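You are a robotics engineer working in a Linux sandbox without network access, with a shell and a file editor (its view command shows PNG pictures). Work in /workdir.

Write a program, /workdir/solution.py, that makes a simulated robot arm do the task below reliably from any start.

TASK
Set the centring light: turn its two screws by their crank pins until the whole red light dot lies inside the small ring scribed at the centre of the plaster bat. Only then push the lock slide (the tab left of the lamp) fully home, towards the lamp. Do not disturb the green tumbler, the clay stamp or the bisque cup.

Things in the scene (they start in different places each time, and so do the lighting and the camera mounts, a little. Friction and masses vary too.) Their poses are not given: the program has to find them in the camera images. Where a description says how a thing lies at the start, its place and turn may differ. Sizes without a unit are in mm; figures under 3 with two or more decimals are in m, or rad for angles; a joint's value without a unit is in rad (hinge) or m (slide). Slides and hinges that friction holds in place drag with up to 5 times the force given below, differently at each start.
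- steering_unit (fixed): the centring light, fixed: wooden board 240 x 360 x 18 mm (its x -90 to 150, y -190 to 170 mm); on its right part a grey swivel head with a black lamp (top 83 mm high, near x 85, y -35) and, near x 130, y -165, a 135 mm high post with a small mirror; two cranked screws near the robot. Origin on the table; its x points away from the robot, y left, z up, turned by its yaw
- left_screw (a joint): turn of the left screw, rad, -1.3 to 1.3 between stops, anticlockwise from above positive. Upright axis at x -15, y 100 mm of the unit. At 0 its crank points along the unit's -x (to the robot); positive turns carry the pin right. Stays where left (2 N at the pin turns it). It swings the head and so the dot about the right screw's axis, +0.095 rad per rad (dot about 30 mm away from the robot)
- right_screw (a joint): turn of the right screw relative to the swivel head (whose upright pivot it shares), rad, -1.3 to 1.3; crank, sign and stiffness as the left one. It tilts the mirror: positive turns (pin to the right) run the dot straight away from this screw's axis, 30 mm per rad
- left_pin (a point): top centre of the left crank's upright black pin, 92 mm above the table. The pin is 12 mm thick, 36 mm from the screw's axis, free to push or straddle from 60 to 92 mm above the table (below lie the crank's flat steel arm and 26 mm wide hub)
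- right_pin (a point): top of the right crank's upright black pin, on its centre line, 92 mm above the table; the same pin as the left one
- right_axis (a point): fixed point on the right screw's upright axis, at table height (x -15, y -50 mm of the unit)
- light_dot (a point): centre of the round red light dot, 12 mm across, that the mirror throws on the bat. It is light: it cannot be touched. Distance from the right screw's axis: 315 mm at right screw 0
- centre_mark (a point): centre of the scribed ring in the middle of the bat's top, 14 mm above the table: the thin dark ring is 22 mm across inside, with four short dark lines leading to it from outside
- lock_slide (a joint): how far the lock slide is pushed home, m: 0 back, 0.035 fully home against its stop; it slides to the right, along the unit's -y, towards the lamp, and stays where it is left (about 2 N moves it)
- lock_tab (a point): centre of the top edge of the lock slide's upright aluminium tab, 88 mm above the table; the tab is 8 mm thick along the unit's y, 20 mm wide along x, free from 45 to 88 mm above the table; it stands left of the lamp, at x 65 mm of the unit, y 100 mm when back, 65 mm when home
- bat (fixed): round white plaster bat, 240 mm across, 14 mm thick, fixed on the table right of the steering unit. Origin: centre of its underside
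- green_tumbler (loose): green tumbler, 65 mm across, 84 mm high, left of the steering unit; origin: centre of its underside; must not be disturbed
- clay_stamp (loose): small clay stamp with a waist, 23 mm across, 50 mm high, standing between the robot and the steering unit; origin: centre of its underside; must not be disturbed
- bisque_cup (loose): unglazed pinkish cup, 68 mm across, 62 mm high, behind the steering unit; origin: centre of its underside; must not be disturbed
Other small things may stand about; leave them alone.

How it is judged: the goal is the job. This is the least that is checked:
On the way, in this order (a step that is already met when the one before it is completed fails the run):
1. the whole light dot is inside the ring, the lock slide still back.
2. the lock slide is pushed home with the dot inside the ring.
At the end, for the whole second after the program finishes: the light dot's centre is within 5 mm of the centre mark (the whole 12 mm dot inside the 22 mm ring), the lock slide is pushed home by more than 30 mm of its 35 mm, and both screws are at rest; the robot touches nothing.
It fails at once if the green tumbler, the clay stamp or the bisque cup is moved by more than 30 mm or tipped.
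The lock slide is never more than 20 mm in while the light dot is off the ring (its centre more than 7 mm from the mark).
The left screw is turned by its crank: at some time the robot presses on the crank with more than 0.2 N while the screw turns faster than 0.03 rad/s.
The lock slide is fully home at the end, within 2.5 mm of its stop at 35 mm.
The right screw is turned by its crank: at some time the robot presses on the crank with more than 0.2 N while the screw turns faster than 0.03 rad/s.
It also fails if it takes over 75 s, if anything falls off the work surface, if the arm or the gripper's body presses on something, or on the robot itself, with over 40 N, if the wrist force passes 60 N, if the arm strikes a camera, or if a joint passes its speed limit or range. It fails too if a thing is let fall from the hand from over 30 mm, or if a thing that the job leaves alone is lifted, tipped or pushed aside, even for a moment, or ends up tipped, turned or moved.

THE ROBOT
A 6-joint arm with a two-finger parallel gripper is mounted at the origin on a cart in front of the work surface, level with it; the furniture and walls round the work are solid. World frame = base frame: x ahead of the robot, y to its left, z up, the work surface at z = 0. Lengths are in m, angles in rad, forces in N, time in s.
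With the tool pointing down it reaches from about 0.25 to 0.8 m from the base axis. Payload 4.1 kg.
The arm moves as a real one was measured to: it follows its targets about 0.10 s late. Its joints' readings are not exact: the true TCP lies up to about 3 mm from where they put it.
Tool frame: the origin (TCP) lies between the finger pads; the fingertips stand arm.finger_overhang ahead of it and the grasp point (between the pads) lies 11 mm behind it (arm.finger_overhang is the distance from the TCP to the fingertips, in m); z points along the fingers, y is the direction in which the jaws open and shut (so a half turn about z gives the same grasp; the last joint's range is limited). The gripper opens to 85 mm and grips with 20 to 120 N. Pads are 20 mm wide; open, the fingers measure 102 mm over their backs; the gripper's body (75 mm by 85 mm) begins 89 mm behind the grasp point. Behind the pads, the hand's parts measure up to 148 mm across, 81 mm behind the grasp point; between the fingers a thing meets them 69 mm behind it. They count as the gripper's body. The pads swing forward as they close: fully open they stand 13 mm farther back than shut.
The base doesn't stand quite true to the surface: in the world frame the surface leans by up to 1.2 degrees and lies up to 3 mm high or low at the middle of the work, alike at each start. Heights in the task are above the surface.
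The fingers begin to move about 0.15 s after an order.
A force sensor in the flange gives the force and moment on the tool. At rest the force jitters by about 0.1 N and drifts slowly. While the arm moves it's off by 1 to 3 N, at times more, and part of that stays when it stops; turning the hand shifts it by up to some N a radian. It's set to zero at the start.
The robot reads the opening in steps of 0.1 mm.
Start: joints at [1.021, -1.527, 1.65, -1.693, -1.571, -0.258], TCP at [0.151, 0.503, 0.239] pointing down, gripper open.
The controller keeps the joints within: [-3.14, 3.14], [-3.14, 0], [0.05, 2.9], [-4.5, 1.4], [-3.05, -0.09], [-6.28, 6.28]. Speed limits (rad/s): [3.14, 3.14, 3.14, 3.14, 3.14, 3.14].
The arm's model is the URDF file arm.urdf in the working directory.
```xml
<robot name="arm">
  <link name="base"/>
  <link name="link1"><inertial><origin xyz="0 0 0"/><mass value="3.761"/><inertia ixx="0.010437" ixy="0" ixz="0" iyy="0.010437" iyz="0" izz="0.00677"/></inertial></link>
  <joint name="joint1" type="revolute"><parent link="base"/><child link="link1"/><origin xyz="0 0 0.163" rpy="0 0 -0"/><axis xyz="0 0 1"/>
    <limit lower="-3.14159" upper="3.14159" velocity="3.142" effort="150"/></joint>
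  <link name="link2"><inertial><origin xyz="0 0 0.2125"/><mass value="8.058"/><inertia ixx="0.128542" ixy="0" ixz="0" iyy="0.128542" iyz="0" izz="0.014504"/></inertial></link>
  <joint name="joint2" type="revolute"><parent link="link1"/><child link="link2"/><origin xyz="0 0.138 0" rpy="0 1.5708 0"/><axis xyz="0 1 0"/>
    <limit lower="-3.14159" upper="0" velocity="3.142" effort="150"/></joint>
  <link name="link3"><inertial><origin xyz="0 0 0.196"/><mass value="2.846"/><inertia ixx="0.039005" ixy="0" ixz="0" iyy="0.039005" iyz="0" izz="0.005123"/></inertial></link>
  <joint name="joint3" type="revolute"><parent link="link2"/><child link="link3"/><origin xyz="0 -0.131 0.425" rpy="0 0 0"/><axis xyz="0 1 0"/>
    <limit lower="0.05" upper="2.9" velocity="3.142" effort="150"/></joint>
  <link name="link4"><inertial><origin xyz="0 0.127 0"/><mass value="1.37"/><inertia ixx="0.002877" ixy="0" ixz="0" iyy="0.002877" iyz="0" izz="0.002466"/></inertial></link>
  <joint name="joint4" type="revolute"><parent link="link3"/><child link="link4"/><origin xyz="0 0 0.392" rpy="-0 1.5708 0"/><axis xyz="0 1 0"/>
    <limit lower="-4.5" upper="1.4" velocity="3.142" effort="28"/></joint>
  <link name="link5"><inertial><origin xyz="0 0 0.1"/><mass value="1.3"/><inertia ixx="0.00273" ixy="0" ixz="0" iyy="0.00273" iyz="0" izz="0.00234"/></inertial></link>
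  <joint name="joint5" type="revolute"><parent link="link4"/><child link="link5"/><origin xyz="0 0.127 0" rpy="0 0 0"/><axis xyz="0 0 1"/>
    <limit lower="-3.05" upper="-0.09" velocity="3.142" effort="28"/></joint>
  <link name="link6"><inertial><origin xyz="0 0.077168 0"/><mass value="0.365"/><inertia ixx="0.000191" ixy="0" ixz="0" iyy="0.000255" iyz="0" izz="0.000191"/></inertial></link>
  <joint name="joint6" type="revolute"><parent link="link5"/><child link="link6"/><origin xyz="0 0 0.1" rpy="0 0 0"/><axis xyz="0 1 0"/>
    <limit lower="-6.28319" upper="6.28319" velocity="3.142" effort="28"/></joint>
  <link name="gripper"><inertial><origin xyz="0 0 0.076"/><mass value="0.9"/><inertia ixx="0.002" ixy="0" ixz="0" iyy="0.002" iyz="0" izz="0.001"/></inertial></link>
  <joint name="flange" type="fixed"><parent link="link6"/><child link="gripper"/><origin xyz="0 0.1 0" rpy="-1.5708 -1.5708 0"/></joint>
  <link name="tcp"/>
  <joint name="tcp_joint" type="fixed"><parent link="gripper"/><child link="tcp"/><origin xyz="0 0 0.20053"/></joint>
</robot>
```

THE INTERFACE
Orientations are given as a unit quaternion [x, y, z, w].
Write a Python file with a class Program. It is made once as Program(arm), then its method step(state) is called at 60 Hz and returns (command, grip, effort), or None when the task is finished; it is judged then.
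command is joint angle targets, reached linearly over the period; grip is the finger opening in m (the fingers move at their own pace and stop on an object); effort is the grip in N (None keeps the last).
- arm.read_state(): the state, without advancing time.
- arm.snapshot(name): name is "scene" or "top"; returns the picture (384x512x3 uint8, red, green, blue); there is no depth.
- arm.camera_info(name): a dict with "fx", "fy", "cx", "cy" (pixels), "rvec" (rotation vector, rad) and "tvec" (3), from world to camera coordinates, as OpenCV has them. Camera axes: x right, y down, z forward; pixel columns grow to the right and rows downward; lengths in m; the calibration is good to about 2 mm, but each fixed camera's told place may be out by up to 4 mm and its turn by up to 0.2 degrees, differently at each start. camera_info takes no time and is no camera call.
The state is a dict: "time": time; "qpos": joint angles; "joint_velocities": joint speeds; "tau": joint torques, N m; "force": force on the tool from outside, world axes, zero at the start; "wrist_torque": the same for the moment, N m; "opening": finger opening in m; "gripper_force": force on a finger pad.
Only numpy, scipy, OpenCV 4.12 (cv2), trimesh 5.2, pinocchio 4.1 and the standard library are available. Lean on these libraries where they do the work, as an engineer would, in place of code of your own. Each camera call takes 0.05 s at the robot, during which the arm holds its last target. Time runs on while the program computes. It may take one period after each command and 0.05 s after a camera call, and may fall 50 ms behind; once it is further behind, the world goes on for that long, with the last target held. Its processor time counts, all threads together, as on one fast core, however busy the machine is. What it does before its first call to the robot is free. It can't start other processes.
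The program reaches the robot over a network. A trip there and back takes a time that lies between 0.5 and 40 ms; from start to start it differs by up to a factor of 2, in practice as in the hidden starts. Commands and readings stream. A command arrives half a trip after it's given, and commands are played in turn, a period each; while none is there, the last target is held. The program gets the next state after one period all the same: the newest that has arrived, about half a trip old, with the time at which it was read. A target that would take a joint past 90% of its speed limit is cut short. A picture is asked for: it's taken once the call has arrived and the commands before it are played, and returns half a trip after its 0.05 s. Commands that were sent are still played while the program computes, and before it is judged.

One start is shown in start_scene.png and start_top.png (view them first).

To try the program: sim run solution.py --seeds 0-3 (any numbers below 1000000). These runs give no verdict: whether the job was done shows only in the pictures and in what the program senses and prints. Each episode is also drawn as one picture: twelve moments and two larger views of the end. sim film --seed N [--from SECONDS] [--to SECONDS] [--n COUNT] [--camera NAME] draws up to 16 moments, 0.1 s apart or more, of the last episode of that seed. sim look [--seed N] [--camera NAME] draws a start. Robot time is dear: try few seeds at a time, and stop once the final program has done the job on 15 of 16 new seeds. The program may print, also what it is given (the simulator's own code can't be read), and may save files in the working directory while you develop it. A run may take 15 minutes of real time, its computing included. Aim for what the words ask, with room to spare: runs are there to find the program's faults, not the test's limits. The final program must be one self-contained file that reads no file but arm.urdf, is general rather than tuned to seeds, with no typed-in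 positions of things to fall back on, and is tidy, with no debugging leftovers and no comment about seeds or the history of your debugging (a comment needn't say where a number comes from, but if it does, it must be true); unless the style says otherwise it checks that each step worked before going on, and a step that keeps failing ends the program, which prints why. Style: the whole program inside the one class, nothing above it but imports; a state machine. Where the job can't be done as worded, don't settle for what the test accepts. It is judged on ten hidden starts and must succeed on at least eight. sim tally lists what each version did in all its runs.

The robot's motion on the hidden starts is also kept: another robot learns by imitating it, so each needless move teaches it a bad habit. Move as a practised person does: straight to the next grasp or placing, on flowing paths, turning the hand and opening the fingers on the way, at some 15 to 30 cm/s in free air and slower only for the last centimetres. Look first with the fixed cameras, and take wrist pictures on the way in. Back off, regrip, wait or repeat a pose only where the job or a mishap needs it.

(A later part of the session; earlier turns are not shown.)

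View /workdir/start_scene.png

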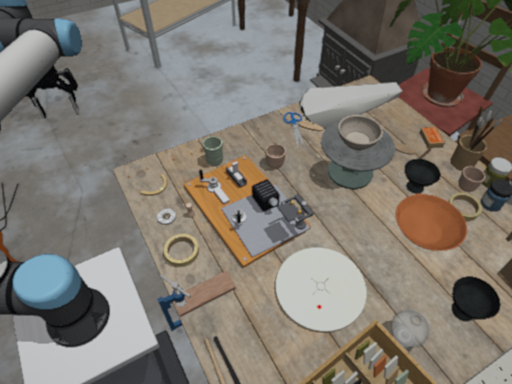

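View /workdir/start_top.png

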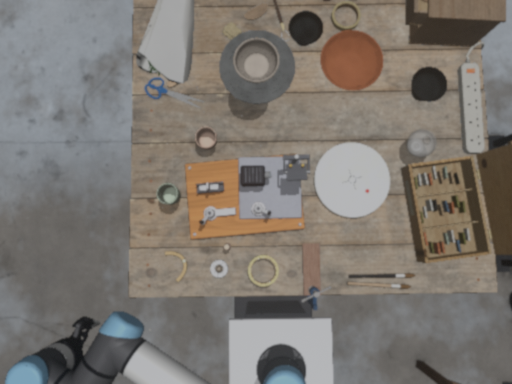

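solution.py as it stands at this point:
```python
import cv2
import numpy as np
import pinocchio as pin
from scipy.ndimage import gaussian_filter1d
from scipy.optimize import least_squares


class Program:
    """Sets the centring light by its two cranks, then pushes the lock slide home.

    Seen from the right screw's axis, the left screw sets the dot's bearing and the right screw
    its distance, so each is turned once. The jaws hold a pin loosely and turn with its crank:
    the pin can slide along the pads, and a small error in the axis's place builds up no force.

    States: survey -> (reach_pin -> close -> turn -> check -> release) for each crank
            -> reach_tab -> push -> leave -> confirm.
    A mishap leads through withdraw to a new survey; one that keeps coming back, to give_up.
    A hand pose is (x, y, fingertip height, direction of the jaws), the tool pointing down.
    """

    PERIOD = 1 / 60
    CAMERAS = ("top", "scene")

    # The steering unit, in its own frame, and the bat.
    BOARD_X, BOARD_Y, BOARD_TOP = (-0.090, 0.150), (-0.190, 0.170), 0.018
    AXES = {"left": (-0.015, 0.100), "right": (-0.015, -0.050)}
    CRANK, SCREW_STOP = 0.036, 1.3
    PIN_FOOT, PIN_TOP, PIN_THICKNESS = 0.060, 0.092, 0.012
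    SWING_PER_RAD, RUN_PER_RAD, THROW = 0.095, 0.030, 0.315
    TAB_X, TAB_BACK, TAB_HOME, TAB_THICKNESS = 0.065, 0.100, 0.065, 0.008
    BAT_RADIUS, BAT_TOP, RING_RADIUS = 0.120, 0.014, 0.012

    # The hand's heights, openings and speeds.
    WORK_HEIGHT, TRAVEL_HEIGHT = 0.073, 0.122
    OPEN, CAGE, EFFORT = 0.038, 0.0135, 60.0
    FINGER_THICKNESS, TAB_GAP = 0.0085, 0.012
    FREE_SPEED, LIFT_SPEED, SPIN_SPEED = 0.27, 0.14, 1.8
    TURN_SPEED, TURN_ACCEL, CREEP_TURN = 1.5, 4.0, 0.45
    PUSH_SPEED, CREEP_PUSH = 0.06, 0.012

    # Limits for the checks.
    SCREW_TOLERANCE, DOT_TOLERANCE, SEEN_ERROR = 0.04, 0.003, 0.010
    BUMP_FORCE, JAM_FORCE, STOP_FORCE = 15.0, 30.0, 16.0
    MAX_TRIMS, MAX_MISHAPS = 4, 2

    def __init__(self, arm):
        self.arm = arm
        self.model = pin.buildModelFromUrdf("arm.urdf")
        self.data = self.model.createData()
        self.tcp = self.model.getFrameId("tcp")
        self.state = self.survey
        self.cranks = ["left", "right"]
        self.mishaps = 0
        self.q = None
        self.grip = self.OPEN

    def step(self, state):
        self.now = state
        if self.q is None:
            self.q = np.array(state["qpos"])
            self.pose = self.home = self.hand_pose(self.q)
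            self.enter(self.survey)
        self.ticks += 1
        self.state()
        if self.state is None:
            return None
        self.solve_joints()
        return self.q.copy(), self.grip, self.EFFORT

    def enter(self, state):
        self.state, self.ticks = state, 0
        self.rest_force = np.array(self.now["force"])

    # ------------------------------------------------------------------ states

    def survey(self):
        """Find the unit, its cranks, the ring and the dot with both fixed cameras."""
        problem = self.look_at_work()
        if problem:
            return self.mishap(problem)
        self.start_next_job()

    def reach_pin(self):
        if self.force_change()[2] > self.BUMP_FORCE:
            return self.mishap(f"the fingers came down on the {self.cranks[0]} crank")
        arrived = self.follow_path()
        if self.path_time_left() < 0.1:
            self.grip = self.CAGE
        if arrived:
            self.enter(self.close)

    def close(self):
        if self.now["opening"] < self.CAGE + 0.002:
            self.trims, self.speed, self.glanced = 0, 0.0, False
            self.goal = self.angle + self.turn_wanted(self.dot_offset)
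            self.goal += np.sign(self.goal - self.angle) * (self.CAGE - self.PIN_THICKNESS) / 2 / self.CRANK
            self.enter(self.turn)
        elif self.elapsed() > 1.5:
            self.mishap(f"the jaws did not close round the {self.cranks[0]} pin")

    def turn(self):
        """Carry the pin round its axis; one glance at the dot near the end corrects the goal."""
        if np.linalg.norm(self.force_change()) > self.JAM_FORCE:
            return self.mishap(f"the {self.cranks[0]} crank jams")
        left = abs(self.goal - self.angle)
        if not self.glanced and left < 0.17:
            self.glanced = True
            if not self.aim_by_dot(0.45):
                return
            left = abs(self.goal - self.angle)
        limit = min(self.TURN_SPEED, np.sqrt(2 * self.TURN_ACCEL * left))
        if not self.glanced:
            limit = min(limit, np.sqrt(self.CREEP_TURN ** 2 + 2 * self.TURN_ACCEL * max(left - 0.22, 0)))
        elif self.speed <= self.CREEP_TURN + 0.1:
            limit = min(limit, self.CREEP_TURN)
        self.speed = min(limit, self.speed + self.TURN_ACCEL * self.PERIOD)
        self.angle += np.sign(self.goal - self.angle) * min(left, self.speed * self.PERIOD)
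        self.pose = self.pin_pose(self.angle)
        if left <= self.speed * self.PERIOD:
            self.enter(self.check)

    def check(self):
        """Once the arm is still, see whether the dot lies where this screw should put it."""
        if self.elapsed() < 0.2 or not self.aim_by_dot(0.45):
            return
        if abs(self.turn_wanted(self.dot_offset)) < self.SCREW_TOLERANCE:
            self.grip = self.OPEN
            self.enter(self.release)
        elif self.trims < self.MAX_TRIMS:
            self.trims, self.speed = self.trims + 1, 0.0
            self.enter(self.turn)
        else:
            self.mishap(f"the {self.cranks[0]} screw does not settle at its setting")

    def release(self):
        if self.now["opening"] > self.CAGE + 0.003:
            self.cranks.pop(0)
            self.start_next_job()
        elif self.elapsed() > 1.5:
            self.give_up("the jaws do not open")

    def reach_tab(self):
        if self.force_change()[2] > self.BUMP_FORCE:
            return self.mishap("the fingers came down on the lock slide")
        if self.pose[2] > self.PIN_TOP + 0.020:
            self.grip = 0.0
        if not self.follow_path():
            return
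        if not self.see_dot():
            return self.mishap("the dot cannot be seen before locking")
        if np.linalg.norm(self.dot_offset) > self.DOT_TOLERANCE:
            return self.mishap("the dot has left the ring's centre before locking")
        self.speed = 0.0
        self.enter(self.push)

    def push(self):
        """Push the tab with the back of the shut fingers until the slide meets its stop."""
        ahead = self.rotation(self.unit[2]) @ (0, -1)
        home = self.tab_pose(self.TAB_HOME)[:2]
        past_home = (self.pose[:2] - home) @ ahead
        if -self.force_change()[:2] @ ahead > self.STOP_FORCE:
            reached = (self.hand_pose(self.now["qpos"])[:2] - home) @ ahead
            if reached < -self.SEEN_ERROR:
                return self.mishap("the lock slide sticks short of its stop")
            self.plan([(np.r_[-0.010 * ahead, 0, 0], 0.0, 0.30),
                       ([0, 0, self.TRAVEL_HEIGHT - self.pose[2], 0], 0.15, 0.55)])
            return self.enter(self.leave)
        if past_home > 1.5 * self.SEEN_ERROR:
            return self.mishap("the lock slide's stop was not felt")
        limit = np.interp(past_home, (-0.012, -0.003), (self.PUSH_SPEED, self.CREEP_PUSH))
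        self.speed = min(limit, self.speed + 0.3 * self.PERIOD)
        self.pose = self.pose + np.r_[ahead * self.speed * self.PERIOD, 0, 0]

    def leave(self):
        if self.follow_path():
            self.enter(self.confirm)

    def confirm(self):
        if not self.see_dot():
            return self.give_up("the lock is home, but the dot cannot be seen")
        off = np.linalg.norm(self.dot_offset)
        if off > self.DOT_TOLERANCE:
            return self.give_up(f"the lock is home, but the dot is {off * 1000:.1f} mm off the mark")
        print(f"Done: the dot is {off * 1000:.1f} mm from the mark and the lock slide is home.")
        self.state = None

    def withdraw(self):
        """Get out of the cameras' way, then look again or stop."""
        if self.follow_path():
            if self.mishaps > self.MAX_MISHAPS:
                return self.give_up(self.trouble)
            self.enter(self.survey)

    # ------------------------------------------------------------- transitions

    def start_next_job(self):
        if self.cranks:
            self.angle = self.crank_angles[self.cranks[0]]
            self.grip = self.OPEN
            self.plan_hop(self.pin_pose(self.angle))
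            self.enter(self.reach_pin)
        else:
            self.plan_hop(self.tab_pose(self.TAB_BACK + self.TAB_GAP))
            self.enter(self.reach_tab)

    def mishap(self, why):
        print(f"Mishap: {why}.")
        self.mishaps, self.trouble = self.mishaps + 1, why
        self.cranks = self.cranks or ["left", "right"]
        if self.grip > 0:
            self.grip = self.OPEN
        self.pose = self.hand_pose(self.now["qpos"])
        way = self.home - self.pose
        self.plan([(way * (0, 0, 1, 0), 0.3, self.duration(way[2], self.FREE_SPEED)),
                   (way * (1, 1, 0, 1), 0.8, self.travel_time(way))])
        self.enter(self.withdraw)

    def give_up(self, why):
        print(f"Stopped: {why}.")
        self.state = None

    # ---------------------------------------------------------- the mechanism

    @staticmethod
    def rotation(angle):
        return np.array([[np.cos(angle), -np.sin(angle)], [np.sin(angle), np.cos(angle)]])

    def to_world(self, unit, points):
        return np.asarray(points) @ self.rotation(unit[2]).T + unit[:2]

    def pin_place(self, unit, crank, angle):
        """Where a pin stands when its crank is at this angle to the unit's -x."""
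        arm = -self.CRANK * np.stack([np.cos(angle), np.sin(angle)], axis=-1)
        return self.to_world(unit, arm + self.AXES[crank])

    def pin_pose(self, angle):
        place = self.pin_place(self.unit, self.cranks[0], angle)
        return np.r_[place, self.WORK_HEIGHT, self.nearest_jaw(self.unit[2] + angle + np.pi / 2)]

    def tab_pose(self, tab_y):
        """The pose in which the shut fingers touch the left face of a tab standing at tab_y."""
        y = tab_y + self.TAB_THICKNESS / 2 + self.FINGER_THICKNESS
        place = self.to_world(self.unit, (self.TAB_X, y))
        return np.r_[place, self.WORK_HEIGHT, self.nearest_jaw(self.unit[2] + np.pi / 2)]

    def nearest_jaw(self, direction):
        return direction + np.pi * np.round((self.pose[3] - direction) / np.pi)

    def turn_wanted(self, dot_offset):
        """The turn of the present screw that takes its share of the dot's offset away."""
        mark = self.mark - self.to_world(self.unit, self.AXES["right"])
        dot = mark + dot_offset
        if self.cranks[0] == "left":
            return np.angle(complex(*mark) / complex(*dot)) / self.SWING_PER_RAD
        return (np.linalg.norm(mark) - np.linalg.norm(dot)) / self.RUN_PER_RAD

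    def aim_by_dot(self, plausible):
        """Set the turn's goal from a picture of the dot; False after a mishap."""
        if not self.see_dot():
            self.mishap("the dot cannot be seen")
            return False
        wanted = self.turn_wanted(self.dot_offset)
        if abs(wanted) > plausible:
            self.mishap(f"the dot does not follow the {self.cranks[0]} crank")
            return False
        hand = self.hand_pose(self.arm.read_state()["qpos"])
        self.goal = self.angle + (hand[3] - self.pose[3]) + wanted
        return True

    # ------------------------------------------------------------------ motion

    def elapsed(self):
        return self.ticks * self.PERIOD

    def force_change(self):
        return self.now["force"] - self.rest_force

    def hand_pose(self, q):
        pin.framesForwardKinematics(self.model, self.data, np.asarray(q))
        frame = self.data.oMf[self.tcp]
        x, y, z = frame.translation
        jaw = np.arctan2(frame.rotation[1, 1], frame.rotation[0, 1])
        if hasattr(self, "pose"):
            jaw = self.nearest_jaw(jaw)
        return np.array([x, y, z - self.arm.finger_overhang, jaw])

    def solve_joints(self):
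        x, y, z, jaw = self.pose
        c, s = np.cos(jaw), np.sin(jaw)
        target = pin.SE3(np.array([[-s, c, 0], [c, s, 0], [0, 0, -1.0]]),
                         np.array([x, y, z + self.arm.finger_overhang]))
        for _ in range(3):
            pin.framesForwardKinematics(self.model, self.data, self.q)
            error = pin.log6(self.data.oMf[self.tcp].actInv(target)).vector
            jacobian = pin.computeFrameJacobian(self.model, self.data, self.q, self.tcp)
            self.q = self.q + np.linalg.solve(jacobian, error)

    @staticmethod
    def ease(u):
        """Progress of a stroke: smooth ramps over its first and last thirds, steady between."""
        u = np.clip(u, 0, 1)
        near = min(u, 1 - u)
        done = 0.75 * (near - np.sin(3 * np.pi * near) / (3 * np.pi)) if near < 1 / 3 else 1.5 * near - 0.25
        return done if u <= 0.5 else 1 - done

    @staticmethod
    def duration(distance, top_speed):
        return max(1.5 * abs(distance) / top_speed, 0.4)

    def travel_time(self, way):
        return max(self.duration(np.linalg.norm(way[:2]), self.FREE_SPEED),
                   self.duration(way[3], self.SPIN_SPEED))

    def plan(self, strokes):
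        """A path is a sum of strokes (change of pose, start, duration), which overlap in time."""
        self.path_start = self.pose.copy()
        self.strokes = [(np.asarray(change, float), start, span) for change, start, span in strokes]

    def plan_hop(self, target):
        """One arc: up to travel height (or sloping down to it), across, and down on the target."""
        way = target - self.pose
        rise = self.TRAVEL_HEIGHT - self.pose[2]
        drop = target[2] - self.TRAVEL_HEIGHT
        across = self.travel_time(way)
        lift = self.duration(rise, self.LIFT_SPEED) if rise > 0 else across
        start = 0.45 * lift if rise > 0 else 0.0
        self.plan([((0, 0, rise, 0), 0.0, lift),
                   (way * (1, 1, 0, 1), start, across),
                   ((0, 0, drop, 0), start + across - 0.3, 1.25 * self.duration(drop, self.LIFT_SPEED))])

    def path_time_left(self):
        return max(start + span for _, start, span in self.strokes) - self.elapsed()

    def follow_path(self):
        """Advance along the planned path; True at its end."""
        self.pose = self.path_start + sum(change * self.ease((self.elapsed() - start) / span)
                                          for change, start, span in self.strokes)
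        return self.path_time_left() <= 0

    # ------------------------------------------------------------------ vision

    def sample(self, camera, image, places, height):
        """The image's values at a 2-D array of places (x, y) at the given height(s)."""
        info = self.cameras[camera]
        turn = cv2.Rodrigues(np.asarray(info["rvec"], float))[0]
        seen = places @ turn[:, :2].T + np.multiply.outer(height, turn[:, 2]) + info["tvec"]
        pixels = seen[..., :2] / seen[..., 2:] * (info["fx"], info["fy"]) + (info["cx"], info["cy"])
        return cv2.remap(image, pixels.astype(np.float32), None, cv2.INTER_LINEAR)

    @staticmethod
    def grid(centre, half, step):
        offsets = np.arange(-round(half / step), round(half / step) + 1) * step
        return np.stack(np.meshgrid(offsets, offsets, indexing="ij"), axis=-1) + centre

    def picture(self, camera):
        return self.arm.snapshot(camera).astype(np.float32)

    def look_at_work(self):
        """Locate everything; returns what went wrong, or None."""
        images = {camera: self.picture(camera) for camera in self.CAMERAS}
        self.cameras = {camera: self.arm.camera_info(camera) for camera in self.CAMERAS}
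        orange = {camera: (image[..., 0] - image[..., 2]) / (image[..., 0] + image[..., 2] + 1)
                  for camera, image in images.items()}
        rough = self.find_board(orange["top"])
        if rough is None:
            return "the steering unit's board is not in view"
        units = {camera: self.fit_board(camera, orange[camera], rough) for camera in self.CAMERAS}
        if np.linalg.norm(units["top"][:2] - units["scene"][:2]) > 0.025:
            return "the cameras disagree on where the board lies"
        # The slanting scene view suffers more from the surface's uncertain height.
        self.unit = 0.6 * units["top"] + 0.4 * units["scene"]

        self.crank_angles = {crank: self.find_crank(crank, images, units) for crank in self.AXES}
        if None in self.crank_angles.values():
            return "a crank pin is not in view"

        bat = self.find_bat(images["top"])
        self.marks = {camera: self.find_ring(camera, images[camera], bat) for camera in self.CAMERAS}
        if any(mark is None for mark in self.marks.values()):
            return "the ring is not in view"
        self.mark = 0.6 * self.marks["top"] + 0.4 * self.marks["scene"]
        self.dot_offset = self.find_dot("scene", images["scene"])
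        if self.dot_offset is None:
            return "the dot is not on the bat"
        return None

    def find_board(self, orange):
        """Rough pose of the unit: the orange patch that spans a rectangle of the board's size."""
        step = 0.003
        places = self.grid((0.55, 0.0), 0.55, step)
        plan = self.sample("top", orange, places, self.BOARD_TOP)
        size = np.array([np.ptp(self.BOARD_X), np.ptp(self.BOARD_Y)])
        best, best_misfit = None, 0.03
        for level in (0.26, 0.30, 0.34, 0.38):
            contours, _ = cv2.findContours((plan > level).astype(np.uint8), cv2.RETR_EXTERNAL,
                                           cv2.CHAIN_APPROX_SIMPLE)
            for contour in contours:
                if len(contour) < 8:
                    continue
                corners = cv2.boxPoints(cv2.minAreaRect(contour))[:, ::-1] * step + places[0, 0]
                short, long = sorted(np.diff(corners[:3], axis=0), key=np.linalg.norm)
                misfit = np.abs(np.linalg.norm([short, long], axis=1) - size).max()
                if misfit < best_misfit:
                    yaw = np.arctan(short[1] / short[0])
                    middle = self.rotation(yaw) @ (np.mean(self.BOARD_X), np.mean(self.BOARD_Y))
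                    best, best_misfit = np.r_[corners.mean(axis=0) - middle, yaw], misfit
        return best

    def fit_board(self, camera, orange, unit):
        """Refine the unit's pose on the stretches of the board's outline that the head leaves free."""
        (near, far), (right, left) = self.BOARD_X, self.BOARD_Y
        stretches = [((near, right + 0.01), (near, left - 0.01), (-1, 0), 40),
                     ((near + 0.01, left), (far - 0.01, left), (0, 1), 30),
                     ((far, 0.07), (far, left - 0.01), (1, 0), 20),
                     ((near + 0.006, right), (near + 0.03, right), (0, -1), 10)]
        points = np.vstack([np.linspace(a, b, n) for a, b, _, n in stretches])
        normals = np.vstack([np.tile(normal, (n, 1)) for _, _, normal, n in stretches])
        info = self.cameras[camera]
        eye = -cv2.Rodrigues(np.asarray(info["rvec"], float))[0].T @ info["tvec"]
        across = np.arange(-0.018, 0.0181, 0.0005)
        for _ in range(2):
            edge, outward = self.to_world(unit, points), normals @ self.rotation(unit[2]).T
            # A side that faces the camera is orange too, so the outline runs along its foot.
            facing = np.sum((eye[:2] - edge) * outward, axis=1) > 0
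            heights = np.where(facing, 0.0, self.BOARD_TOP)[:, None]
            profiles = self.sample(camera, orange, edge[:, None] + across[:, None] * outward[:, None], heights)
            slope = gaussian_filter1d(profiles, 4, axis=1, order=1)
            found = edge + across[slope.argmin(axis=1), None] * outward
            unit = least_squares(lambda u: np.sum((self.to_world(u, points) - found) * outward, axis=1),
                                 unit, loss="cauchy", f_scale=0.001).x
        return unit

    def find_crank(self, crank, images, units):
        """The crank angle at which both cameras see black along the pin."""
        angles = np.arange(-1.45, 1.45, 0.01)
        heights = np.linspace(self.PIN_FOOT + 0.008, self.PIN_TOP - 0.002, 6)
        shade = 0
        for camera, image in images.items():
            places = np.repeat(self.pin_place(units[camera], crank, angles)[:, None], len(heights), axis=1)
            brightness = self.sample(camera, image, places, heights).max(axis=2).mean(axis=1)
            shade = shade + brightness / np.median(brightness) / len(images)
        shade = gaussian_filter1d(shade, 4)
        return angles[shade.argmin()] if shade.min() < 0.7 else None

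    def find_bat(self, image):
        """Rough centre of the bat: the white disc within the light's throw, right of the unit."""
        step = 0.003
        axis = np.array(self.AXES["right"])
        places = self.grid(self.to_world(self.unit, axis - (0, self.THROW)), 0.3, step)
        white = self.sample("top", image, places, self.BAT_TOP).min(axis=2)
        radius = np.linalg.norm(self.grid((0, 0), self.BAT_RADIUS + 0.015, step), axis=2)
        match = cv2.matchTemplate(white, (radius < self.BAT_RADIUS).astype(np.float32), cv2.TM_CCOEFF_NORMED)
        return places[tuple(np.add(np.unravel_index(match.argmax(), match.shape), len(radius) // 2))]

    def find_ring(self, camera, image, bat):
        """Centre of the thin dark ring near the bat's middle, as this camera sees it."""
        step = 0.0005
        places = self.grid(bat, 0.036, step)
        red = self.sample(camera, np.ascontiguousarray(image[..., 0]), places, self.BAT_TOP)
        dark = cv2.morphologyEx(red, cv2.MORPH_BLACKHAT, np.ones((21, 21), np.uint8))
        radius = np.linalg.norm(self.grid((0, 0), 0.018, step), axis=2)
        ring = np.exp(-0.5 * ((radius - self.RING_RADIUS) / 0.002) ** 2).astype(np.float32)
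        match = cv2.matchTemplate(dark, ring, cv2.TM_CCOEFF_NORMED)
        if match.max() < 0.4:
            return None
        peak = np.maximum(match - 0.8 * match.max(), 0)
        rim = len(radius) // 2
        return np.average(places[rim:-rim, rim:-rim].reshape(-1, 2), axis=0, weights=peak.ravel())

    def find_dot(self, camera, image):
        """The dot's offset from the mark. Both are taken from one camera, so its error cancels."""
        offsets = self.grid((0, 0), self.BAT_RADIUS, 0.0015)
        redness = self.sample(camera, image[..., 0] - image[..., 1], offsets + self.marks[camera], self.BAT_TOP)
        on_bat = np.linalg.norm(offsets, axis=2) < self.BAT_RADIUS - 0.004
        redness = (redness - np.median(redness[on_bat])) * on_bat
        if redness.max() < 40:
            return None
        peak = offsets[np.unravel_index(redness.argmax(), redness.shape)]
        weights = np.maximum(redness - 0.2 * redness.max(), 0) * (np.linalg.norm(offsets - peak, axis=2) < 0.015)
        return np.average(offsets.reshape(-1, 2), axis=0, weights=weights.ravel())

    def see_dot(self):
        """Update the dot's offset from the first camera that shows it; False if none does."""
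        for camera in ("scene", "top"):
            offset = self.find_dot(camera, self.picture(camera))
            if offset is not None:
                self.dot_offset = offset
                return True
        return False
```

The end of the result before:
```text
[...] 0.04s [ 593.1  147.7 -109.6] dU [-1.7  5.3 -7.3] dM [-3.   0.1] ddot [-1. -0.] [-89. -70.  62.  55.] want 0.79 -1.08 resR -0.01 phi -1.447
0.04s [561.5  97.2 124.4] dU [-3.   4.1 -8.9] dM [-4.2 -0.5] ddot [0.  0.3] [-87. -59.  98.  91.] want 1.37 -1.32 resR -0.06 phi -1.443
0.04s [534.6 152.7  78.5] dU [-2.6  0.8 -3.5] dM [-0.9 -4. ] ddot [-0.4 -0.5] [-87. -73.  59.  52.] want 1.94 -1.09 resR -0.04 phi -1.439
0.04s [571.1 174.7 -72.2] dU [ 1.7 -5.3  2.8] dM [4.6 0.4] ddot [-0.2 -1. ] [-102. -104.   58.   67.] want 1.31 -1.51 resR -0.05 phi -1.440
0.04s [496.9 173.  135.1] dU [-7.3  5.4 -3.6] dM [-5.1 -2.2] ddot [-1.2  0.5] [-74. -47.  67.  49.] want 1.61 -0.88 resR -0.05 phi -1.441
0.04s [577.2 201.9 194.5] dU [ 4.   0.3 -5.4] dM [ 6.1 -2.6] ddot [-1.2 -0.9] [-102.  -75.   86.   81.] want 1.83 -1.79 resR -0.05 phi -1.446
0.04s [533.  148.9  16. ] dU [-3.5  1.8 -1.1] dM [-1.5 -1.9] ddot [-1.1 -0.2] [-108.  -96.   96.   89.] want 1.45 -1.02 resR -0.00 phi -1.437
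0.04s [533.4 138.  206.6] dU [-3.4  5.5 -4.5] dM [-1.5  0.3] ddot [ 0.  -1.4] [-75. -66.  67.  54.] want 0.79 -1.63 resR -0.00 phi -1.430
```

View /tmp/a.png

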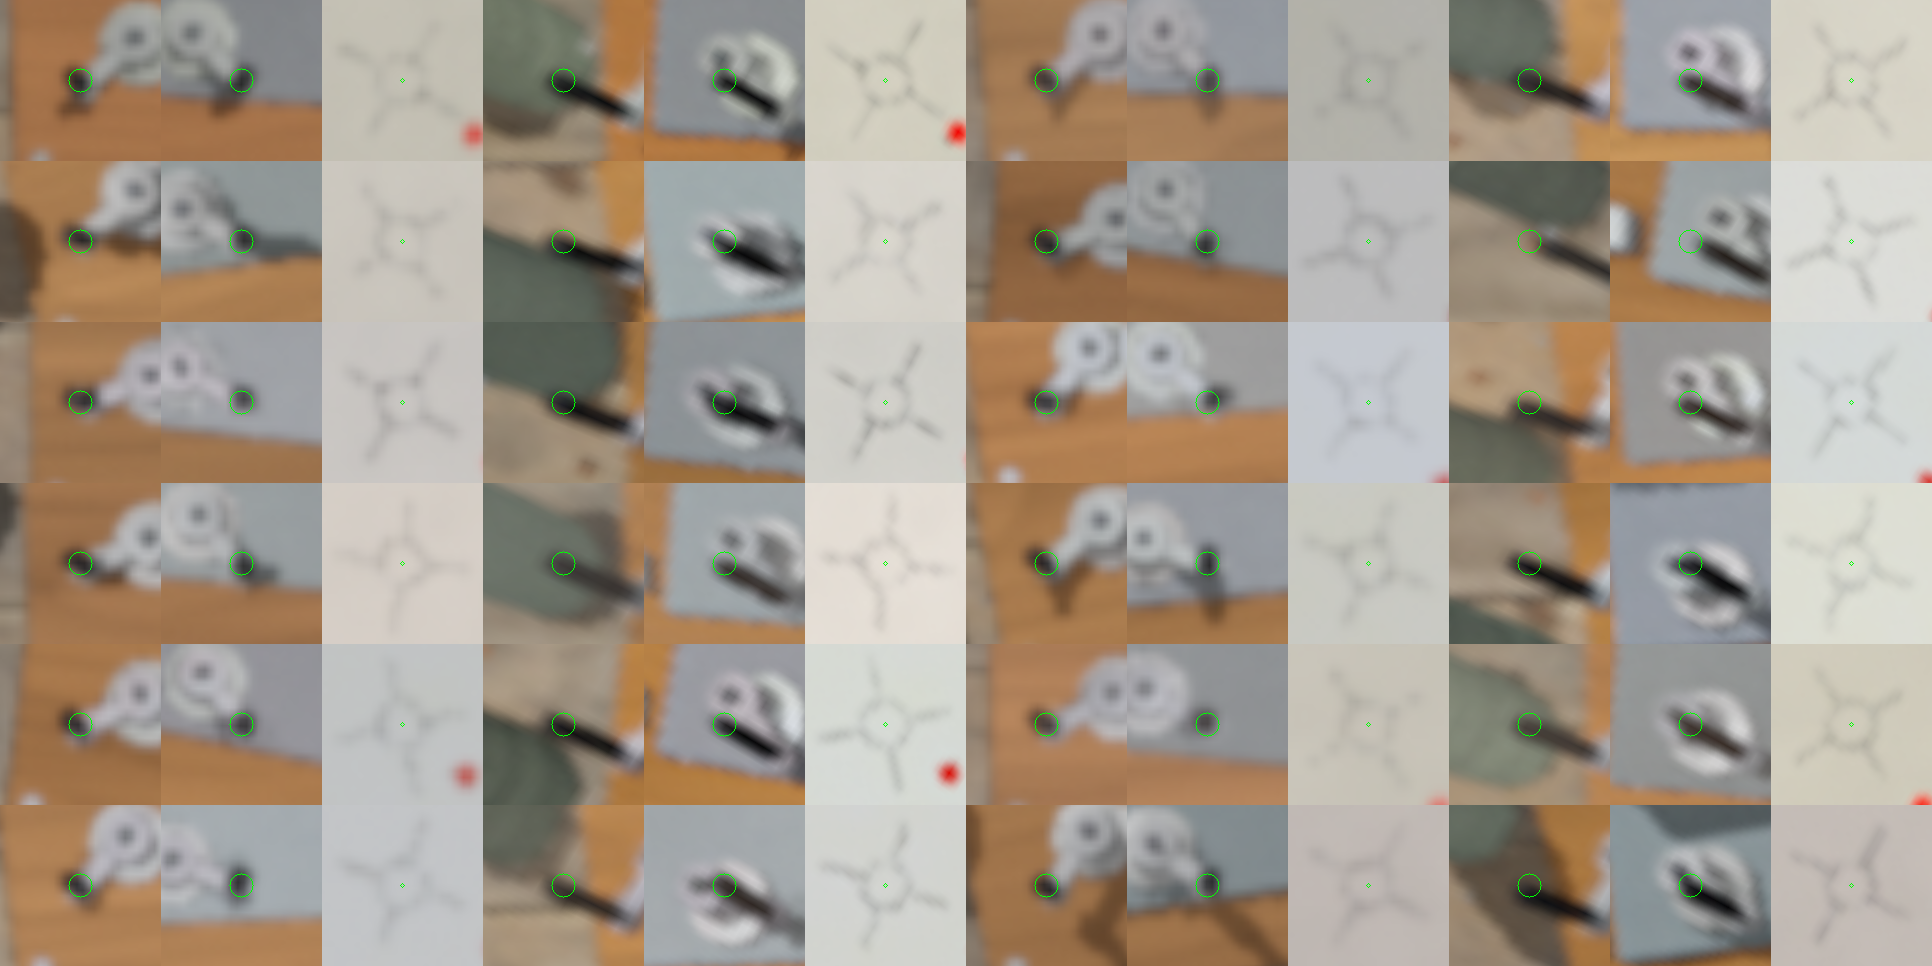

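```bash
cd /workdir; cat > /tmp/e.py <<'E'
import sys;sys.path.insert(0,'.')
import pickle,glob,cv2,numpy as np
import solution
from solution import Program
np.set_printoptions(precision=1,suppress=True,linewidth=220)
D=[pickle.load(open(f,'rb')) for f in sorted(glob.glob('data/g_*.pkl'))]
class A:
    finger_overhang=.008
    def __init__(s,d):s.d=d
    def snapshot(s,n):return s.d[n][0]
    def camera_info(s,n):return s.d[n][1]
ls=solution.least_squares;L=[]
def w(*a,**k):
    r=ls(*a,**k);L.append(r.fun);return r
solution.least_squares=w
class P(Program):
    def fit_board(s,c,o,u):
        r=super().fit_board(c,o,u); s.__dict__.setdefault('U',{})[c]=r;s.__dict__.setdefault('R',{})[c]=L[-1]; return r
for d in D:
    p=P(A(d));p.look_at_work()
    for c in p.CAMERAS:
        r=p.R[c]*1e3
        I=d[c][0].astype(np.float32)
        b=[]
        for q in [(-.078,.158),(.138,.158),(-.078,-.178)]:
            g=p.grid(q,.009,.0005);v=p.sample(c,I,p.to_world(p.U[c],g),.020)[...,2]
            wv=np.maximum(v-(v.max()+np.percentile(v,20))/2,0);b.append((np.average(g.reshape(-1,2),axis=0,weights=wv.ravel())-q)*1e3)
        print(c[:3],np.array([np.median(x) for x in np.split(r,[20,40,55,70,90])]),'bolts',np.array(b).ravel())
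E
python3 /tmp/e.py
```

```text
top [0.  0.4 0.1 0.  1.6 2.4] bolts [ 3.3 -2.2 -3.2 -2.3  2.   5.1]
sce [-0.   0.4  0.3  0.4  4.4  9.5] bolts [ 1.  -0.5 -5.5 -0.3  0.4  7.1]
top [0.  0.5 0.4 0.4 1.  0.5] bolts [ 3.7 -2.2 -2.3 -1.8  2.9  4.9]
sce [-0.   0.3  0.4 -0.1  6.1  9. ] bolts [ 0.5 -0.4 -6.1 -0.2  0.2  7.3]
top [ 0.1  0.5 -0.1  0.4  2.5  3. ] bolts [ 2.3 -1.8 -4.6 -2.   1.9  5.3]
sce [-0.   0.4  0.9 -0.2  6.6 13.1] bolts [ 0.3  0.8 -6.5  0.6 -0.6  8. ]
top [ 0.   0.5  0.4 -0.1  2.5  1.3] bolts [ 2.  -1.8 -4.4 -1.6  1.7  4.8]
sce [0.1 0.1 0.7 0.7 5.9 7.8] bolts [-0.2 -0.  -5.9 -0.2 -0.3  6.5]
top [-0.   0.5 -0.   0.   3.5  3.8] bolts [ 1.6 -1.3 -5.2 -1.9  1.6  5.8]
sce [ 0.  -0.   0.4  0.3  6.  12.1] bolts [ 0.5  0.2 -5.8  0.6 -0.5  7.7]
top [ 0.   0.5 -0.  -0.   1.5  3. ] bolts [ 3.1 -2.  -4.4 -3.   2.   5.6]
sce [-0.1  0.  -0.1 -0.   4.2  9.4] bolts [-0.  -0.3 -6.4 -0.8 -0.   7.2]
top [0.1 0.4 0.1 0.5 1.1 1.9] bolts [ 3.5 -2.3 -2.8 -2.4  2.9  4.3]
sce [-0.1  0.5 -0.4  0.6  3.5  8.9] bolts [ 1.3 -0.9 -5.1 -1.5  0.4  7. ]
top [-0.   0.5  0.1  0.1  2.5  3.2] bolts [ 2.1 -1.9 -4.3 -1.8  1.8  5.2]
sce [ 0.   0.3 12.3 12.2  6.7  0.1] bolts [ 2.8 -0.2 -5.   0.6 -0.6 -2.3]
top [ 0.   0.5 -0.   0.5  2.   2. ] bolts [ 2.4 -2.  -4.  -2.2  1.9  4.7]
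sce [-0.1  0.1  0.3  0.4  6.4 11.5] bolts [-0.7 -0.1 -6.6  0.8 -1.6  7.5]
top [-0.   0.5 -0.  -0.   1.   3. ] bolts [ 3.2 -1.6 -3.  -2.6  3.   5.4]
sce [-0.   0.4  0.2  0.2  3.6  9.8] bolts [-0.   0.8 -5.6  0.  -0.7  7. ]
top [-0.   0.5 -0.   0.5  0.9  2.5] bolts [ 3.5 -1.8 -3.5 -2.9  1.9  5. ]
sce [-0.1  0.5  0.4 -0.   3.4  8.6] bolts [ 1.3 -0.3 -4.9 -1.   0.4  6.6]
top [0.3 0.5 0.1 0.5 1.5 0.9] bolts [ 3.1 -2.3 -3.7 -2.4  3.3  4.8]
sce [ 0.2  0.1 -0.7  1.   6.3  9.2] bolts [ 0.5 -0.  -6.6 -0.1  0.2  7.5]
```

```bash
cd /workdir; cat > /tmp/p.py <<'E'
s=open('solution.py').read()
a=s.index('    def fit_board(');b=s.index('    def find_crank(')
s=s[:a]+'''    def fit_board(self, camera, orange, rough):
        """The unit's pose as this camera sees it, from the corner bolts: grey spots in the orange."""
        step = 0.001
        radius = np.linalg.norm(self.grid((0, 0), 0.012, step), axis=2)
        spot = np.interp(radius, (0.003, 0.009), (0, 1)).astype(np.float32)
        bolts, found = [], []
        for bolt in self.BOLTS:
            places = self.to_world(rough, self.grid(bolt, 0.032, step))
            place = self.best_match(self.sample(camera, orange, places, self.BOLT_TOP), places, spot, 0.7)
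            if place is not None:
                bolts.append(bolt)
                found.append(place)
        if len(bolts) < 2:
            return None
        fit = least_squares(lambda unit: (self.to_world(unit, bolts) - found).ravel(), rough)
        return fit.x if np.abs(fit.fun).max() < 0.004 else None

'''+s[b:]
s=s.replace('''    AXES = {''','''    BOLTS, BOLT_TOP = ((-0.075, 0.155), (0.135, 0.155), (-0.075, -0.175)), 0.020
    AXES = {''')
s=s.replace('''        if np.linalg.norm(units["top"][:2] - units["scene"][:2]) > 0.025:
            return "the cameras disagree on where the board lies"
''','''        if any(unit is None for unit in units.values()):
            return "the board's corner bolts are not in view"
''')
a=s.index('        match = cv2.matchTemplate(dark');b=s.index('    def find_dot(')
s=s[:a]+'''        return self.best_match(dark, places, ring, 0.4)

'''+s[b:]
a=s.index('        match = cv2.matchTemplate(white');b=s.index('    def find_ring(')
s=s[:a]+'''        return self.best_match(white, places, (radius < self.BAT_RADIUS).astype(np.float32), 0.4)

'''+s[b:]
s=s.replace('''    def picture(self''','''    @staticmethod
    def best_match(plan, places, template, least):
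        """The place on which the template fits best, finer than the grid; None for a poor fit."""
        match = cv2.matchTemplate(plan, template, cv2.TM_CCOEFF_NORMED)
        if match.max() < least:
            return None
        _, labels = cv2.connectedComponents((match > 0.85 * match.max()).astype(np.uint8))
        peak = labels == labels.flat[match.argmax()]
        rim = len(template) // 2
        return np.average(places[rim:-rim, rim:-rim][peak], axis=0, weights=match[peak] - 0.85 * match.max())

    def picture(self''')
s=s.replace('''        self.marks = {''','''        if bat is None:
            return "the bat is not in view"
        self.marks = {''')
open('solution.py','w').write(s)
s=open('off.py').read()
s=s.replace("class P(Program):\n","""class P(Program):
    def best_match(s,a,b,t,l):
        s.__dict__.setdefault('S',[]).append(cv2.matchTemplate(a,t,cv2.TM_CCOEFF_NORMED).max());return Program.best_match(a,b,t,l)
""").replace("    row=[]","    print('      scores',(np.array(p.S)*100).astype(int))\n    row=[]")
open('off.py','w').write(s)
E
python3 /tmp/p.py; python3 off.py
```

View /tmp/a.png

```text
0.05s [581.6 137.4  22.6] dU [-3.7  7.1 -3.4] dM [-4.3  3.5] ddot [-0.9  0.2] [-82. -83.  67.  74.] want 1.01 -1.09 resR 0.01 phi -1.427
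      scores [97 94 98 86 80 98 96 64 69]
0.05s [520.7 198.5 215.8] dU [ 6.1  0.4 -3.2] dM [ 5.3 -3.6] ddot [-0.4 -0.4] [-97. -95.  86.  84.] want 1.61 -1.47 resR 0.04 phi -1.430
      scores [97 94 98 90 80 98 88 54 53]
the board's corner bolts are not in view
0.04s [581.2 170.3  33.7] dU [4.4 0.4 0.5] dM [ 3.2 -1.9] ddot [0.2 0. ] [-115. -117.   63.   64.] want 2.08 -1.43 resR -0.00 phi -1.428
      scores [97 95 98 87 78 98 94 75 72]
0.04s [ 591.   150.5 -111.6] dU [-0.6  3.  -4.7] dM [-3.   0.1] ddot [-1.  0.] [-91. -90.  70.  70.] want 0.79 -1.08 resR 0.04 phi -1.429
      scores [96 95 97 84 80 98 95 72 77]
0.04s [559.3  98.6 121.8] dU [-0.1  2.9 -8.9] dM [-4.2 -0.5] ddot [0.  0.3] [-85. -85. 103. 104.] want 1.37 -1.32 resR -0.00 phi -1.428
      scores [98 97 98 87 84 98 95 68 74]
0.04s [533.6 153.9  76. ] dU [ 0.1 -0.5 -0. ] dM [-0.9 -4. ] ddot [-0.4 -0.5] [-85. -89.  61.  63.] want 1.93 -1.08 resR -0.01 phi -1.429
      scores [98 95 98 87 84 99 95 74 67]
0.04s [568.6 172.2 -73.2] dU [5.2 4.6 3.5] dM [4.6 0.4] ddot [-0.2 -1. ] [-105. -110.   63.   66.] want 1.34 -1.50 resR 0.07 phi -1.427
      scores [97 96 97 83 77 98 95 79 60]
0.04s [494.5 174.8 133.6] dU [-3.8  2.9 -3.5] dM [-5.1 -2.2] ddot [-1.2  0.5] [-77. -69.  71.  66.] want 1.60 -0.87 resR 0.02 phi -1.428
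      scores [97 96 97 88 83 97 95 50 58]
0.04s [575.1 203.7 191.9] dU [ 7.5 -1.2 -3.9] dM [ 6.1 -2.6] ddot [-1.2 -0.9] [-100. -104.   92.   96.] want 1.82 -1.78 resR -0.00 phi -1.428
      scores [97 95 97 86 80 97 95 74 70]
0.04s [531.6 150.4  11.3] dU [-1.3  0.5 -1.4] dM [-1.4 -1.9] ddot [-1.1 -0.2] [-107. -107.  100.  100.] want 1.45 -1.01 resR 0.03 phi -1.426
      scores [97 97 97 85 84 99 95 64 72]
0.04s [531.5 139.4 206.5] dU [ 0.1  3.4 -2.8] dM [-1.6  0.3] ddot [ 0.  -1.4] [-73. -68.  70.  68.] want 0.79 -1.63 resR 0.04 phi -1.427
      scores [97 94 98 89 80 97 89 67 60]
```

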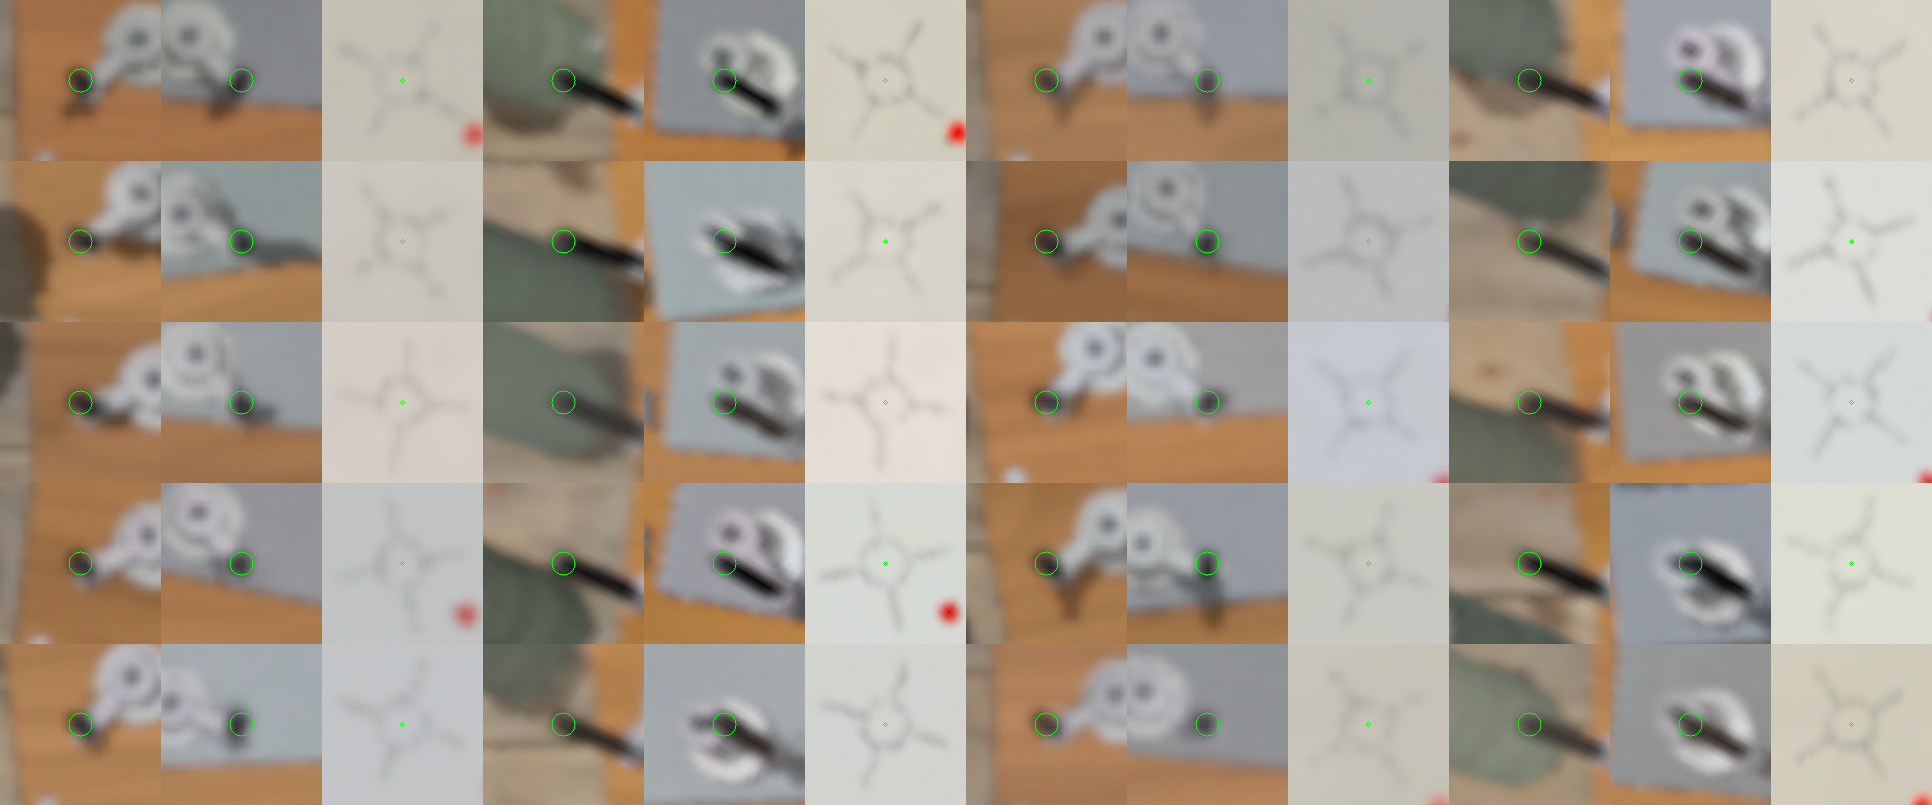

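```bash
cd /workdir; cat > /tmp/e.py <<'E'
import sys;sys.path.insert(0,'.')
import pickle,glob,cv2,numpy as np
from solution import Program
D=[pickle.load(open(f,'rb')) for f in sorted(glob.glob('data/g_*.pkl'))]
class A:
    finger_overhang=.008
    def __init__(s,d):s.d=d
    def snapshot(s,n):return s.d[n][0]
    def camera_info(s,n):return s.d[n][1]
class P(Program):
    def best_match(s,a,b,t,l):
        if a.shape[0]==65: T.append(np.vstack([a*400,cv2.morphologyEx(a,cv2.MORPH_BLACKHAT,cv2.getStructuringElement(cv2.MORPH_ELLIPSE,(19,19)))*600]))
        return Program.best_match(a,b,t,l)
R=[]
for d in D:
    T=[];p=P(A(d));p.look_at_work();R.append(np.hstack(T))
cv2.imwrite('/tmp/b.png',cv2.resize(np.clip(np.vstack([np.hstack(R[i:i+3]) for i in range(0,12,3)]),0,255).astype(np.uint8),None,fx=1.6,fy=1.6))
E
python3 /tmp/e.py
```

View /tmp/b.png

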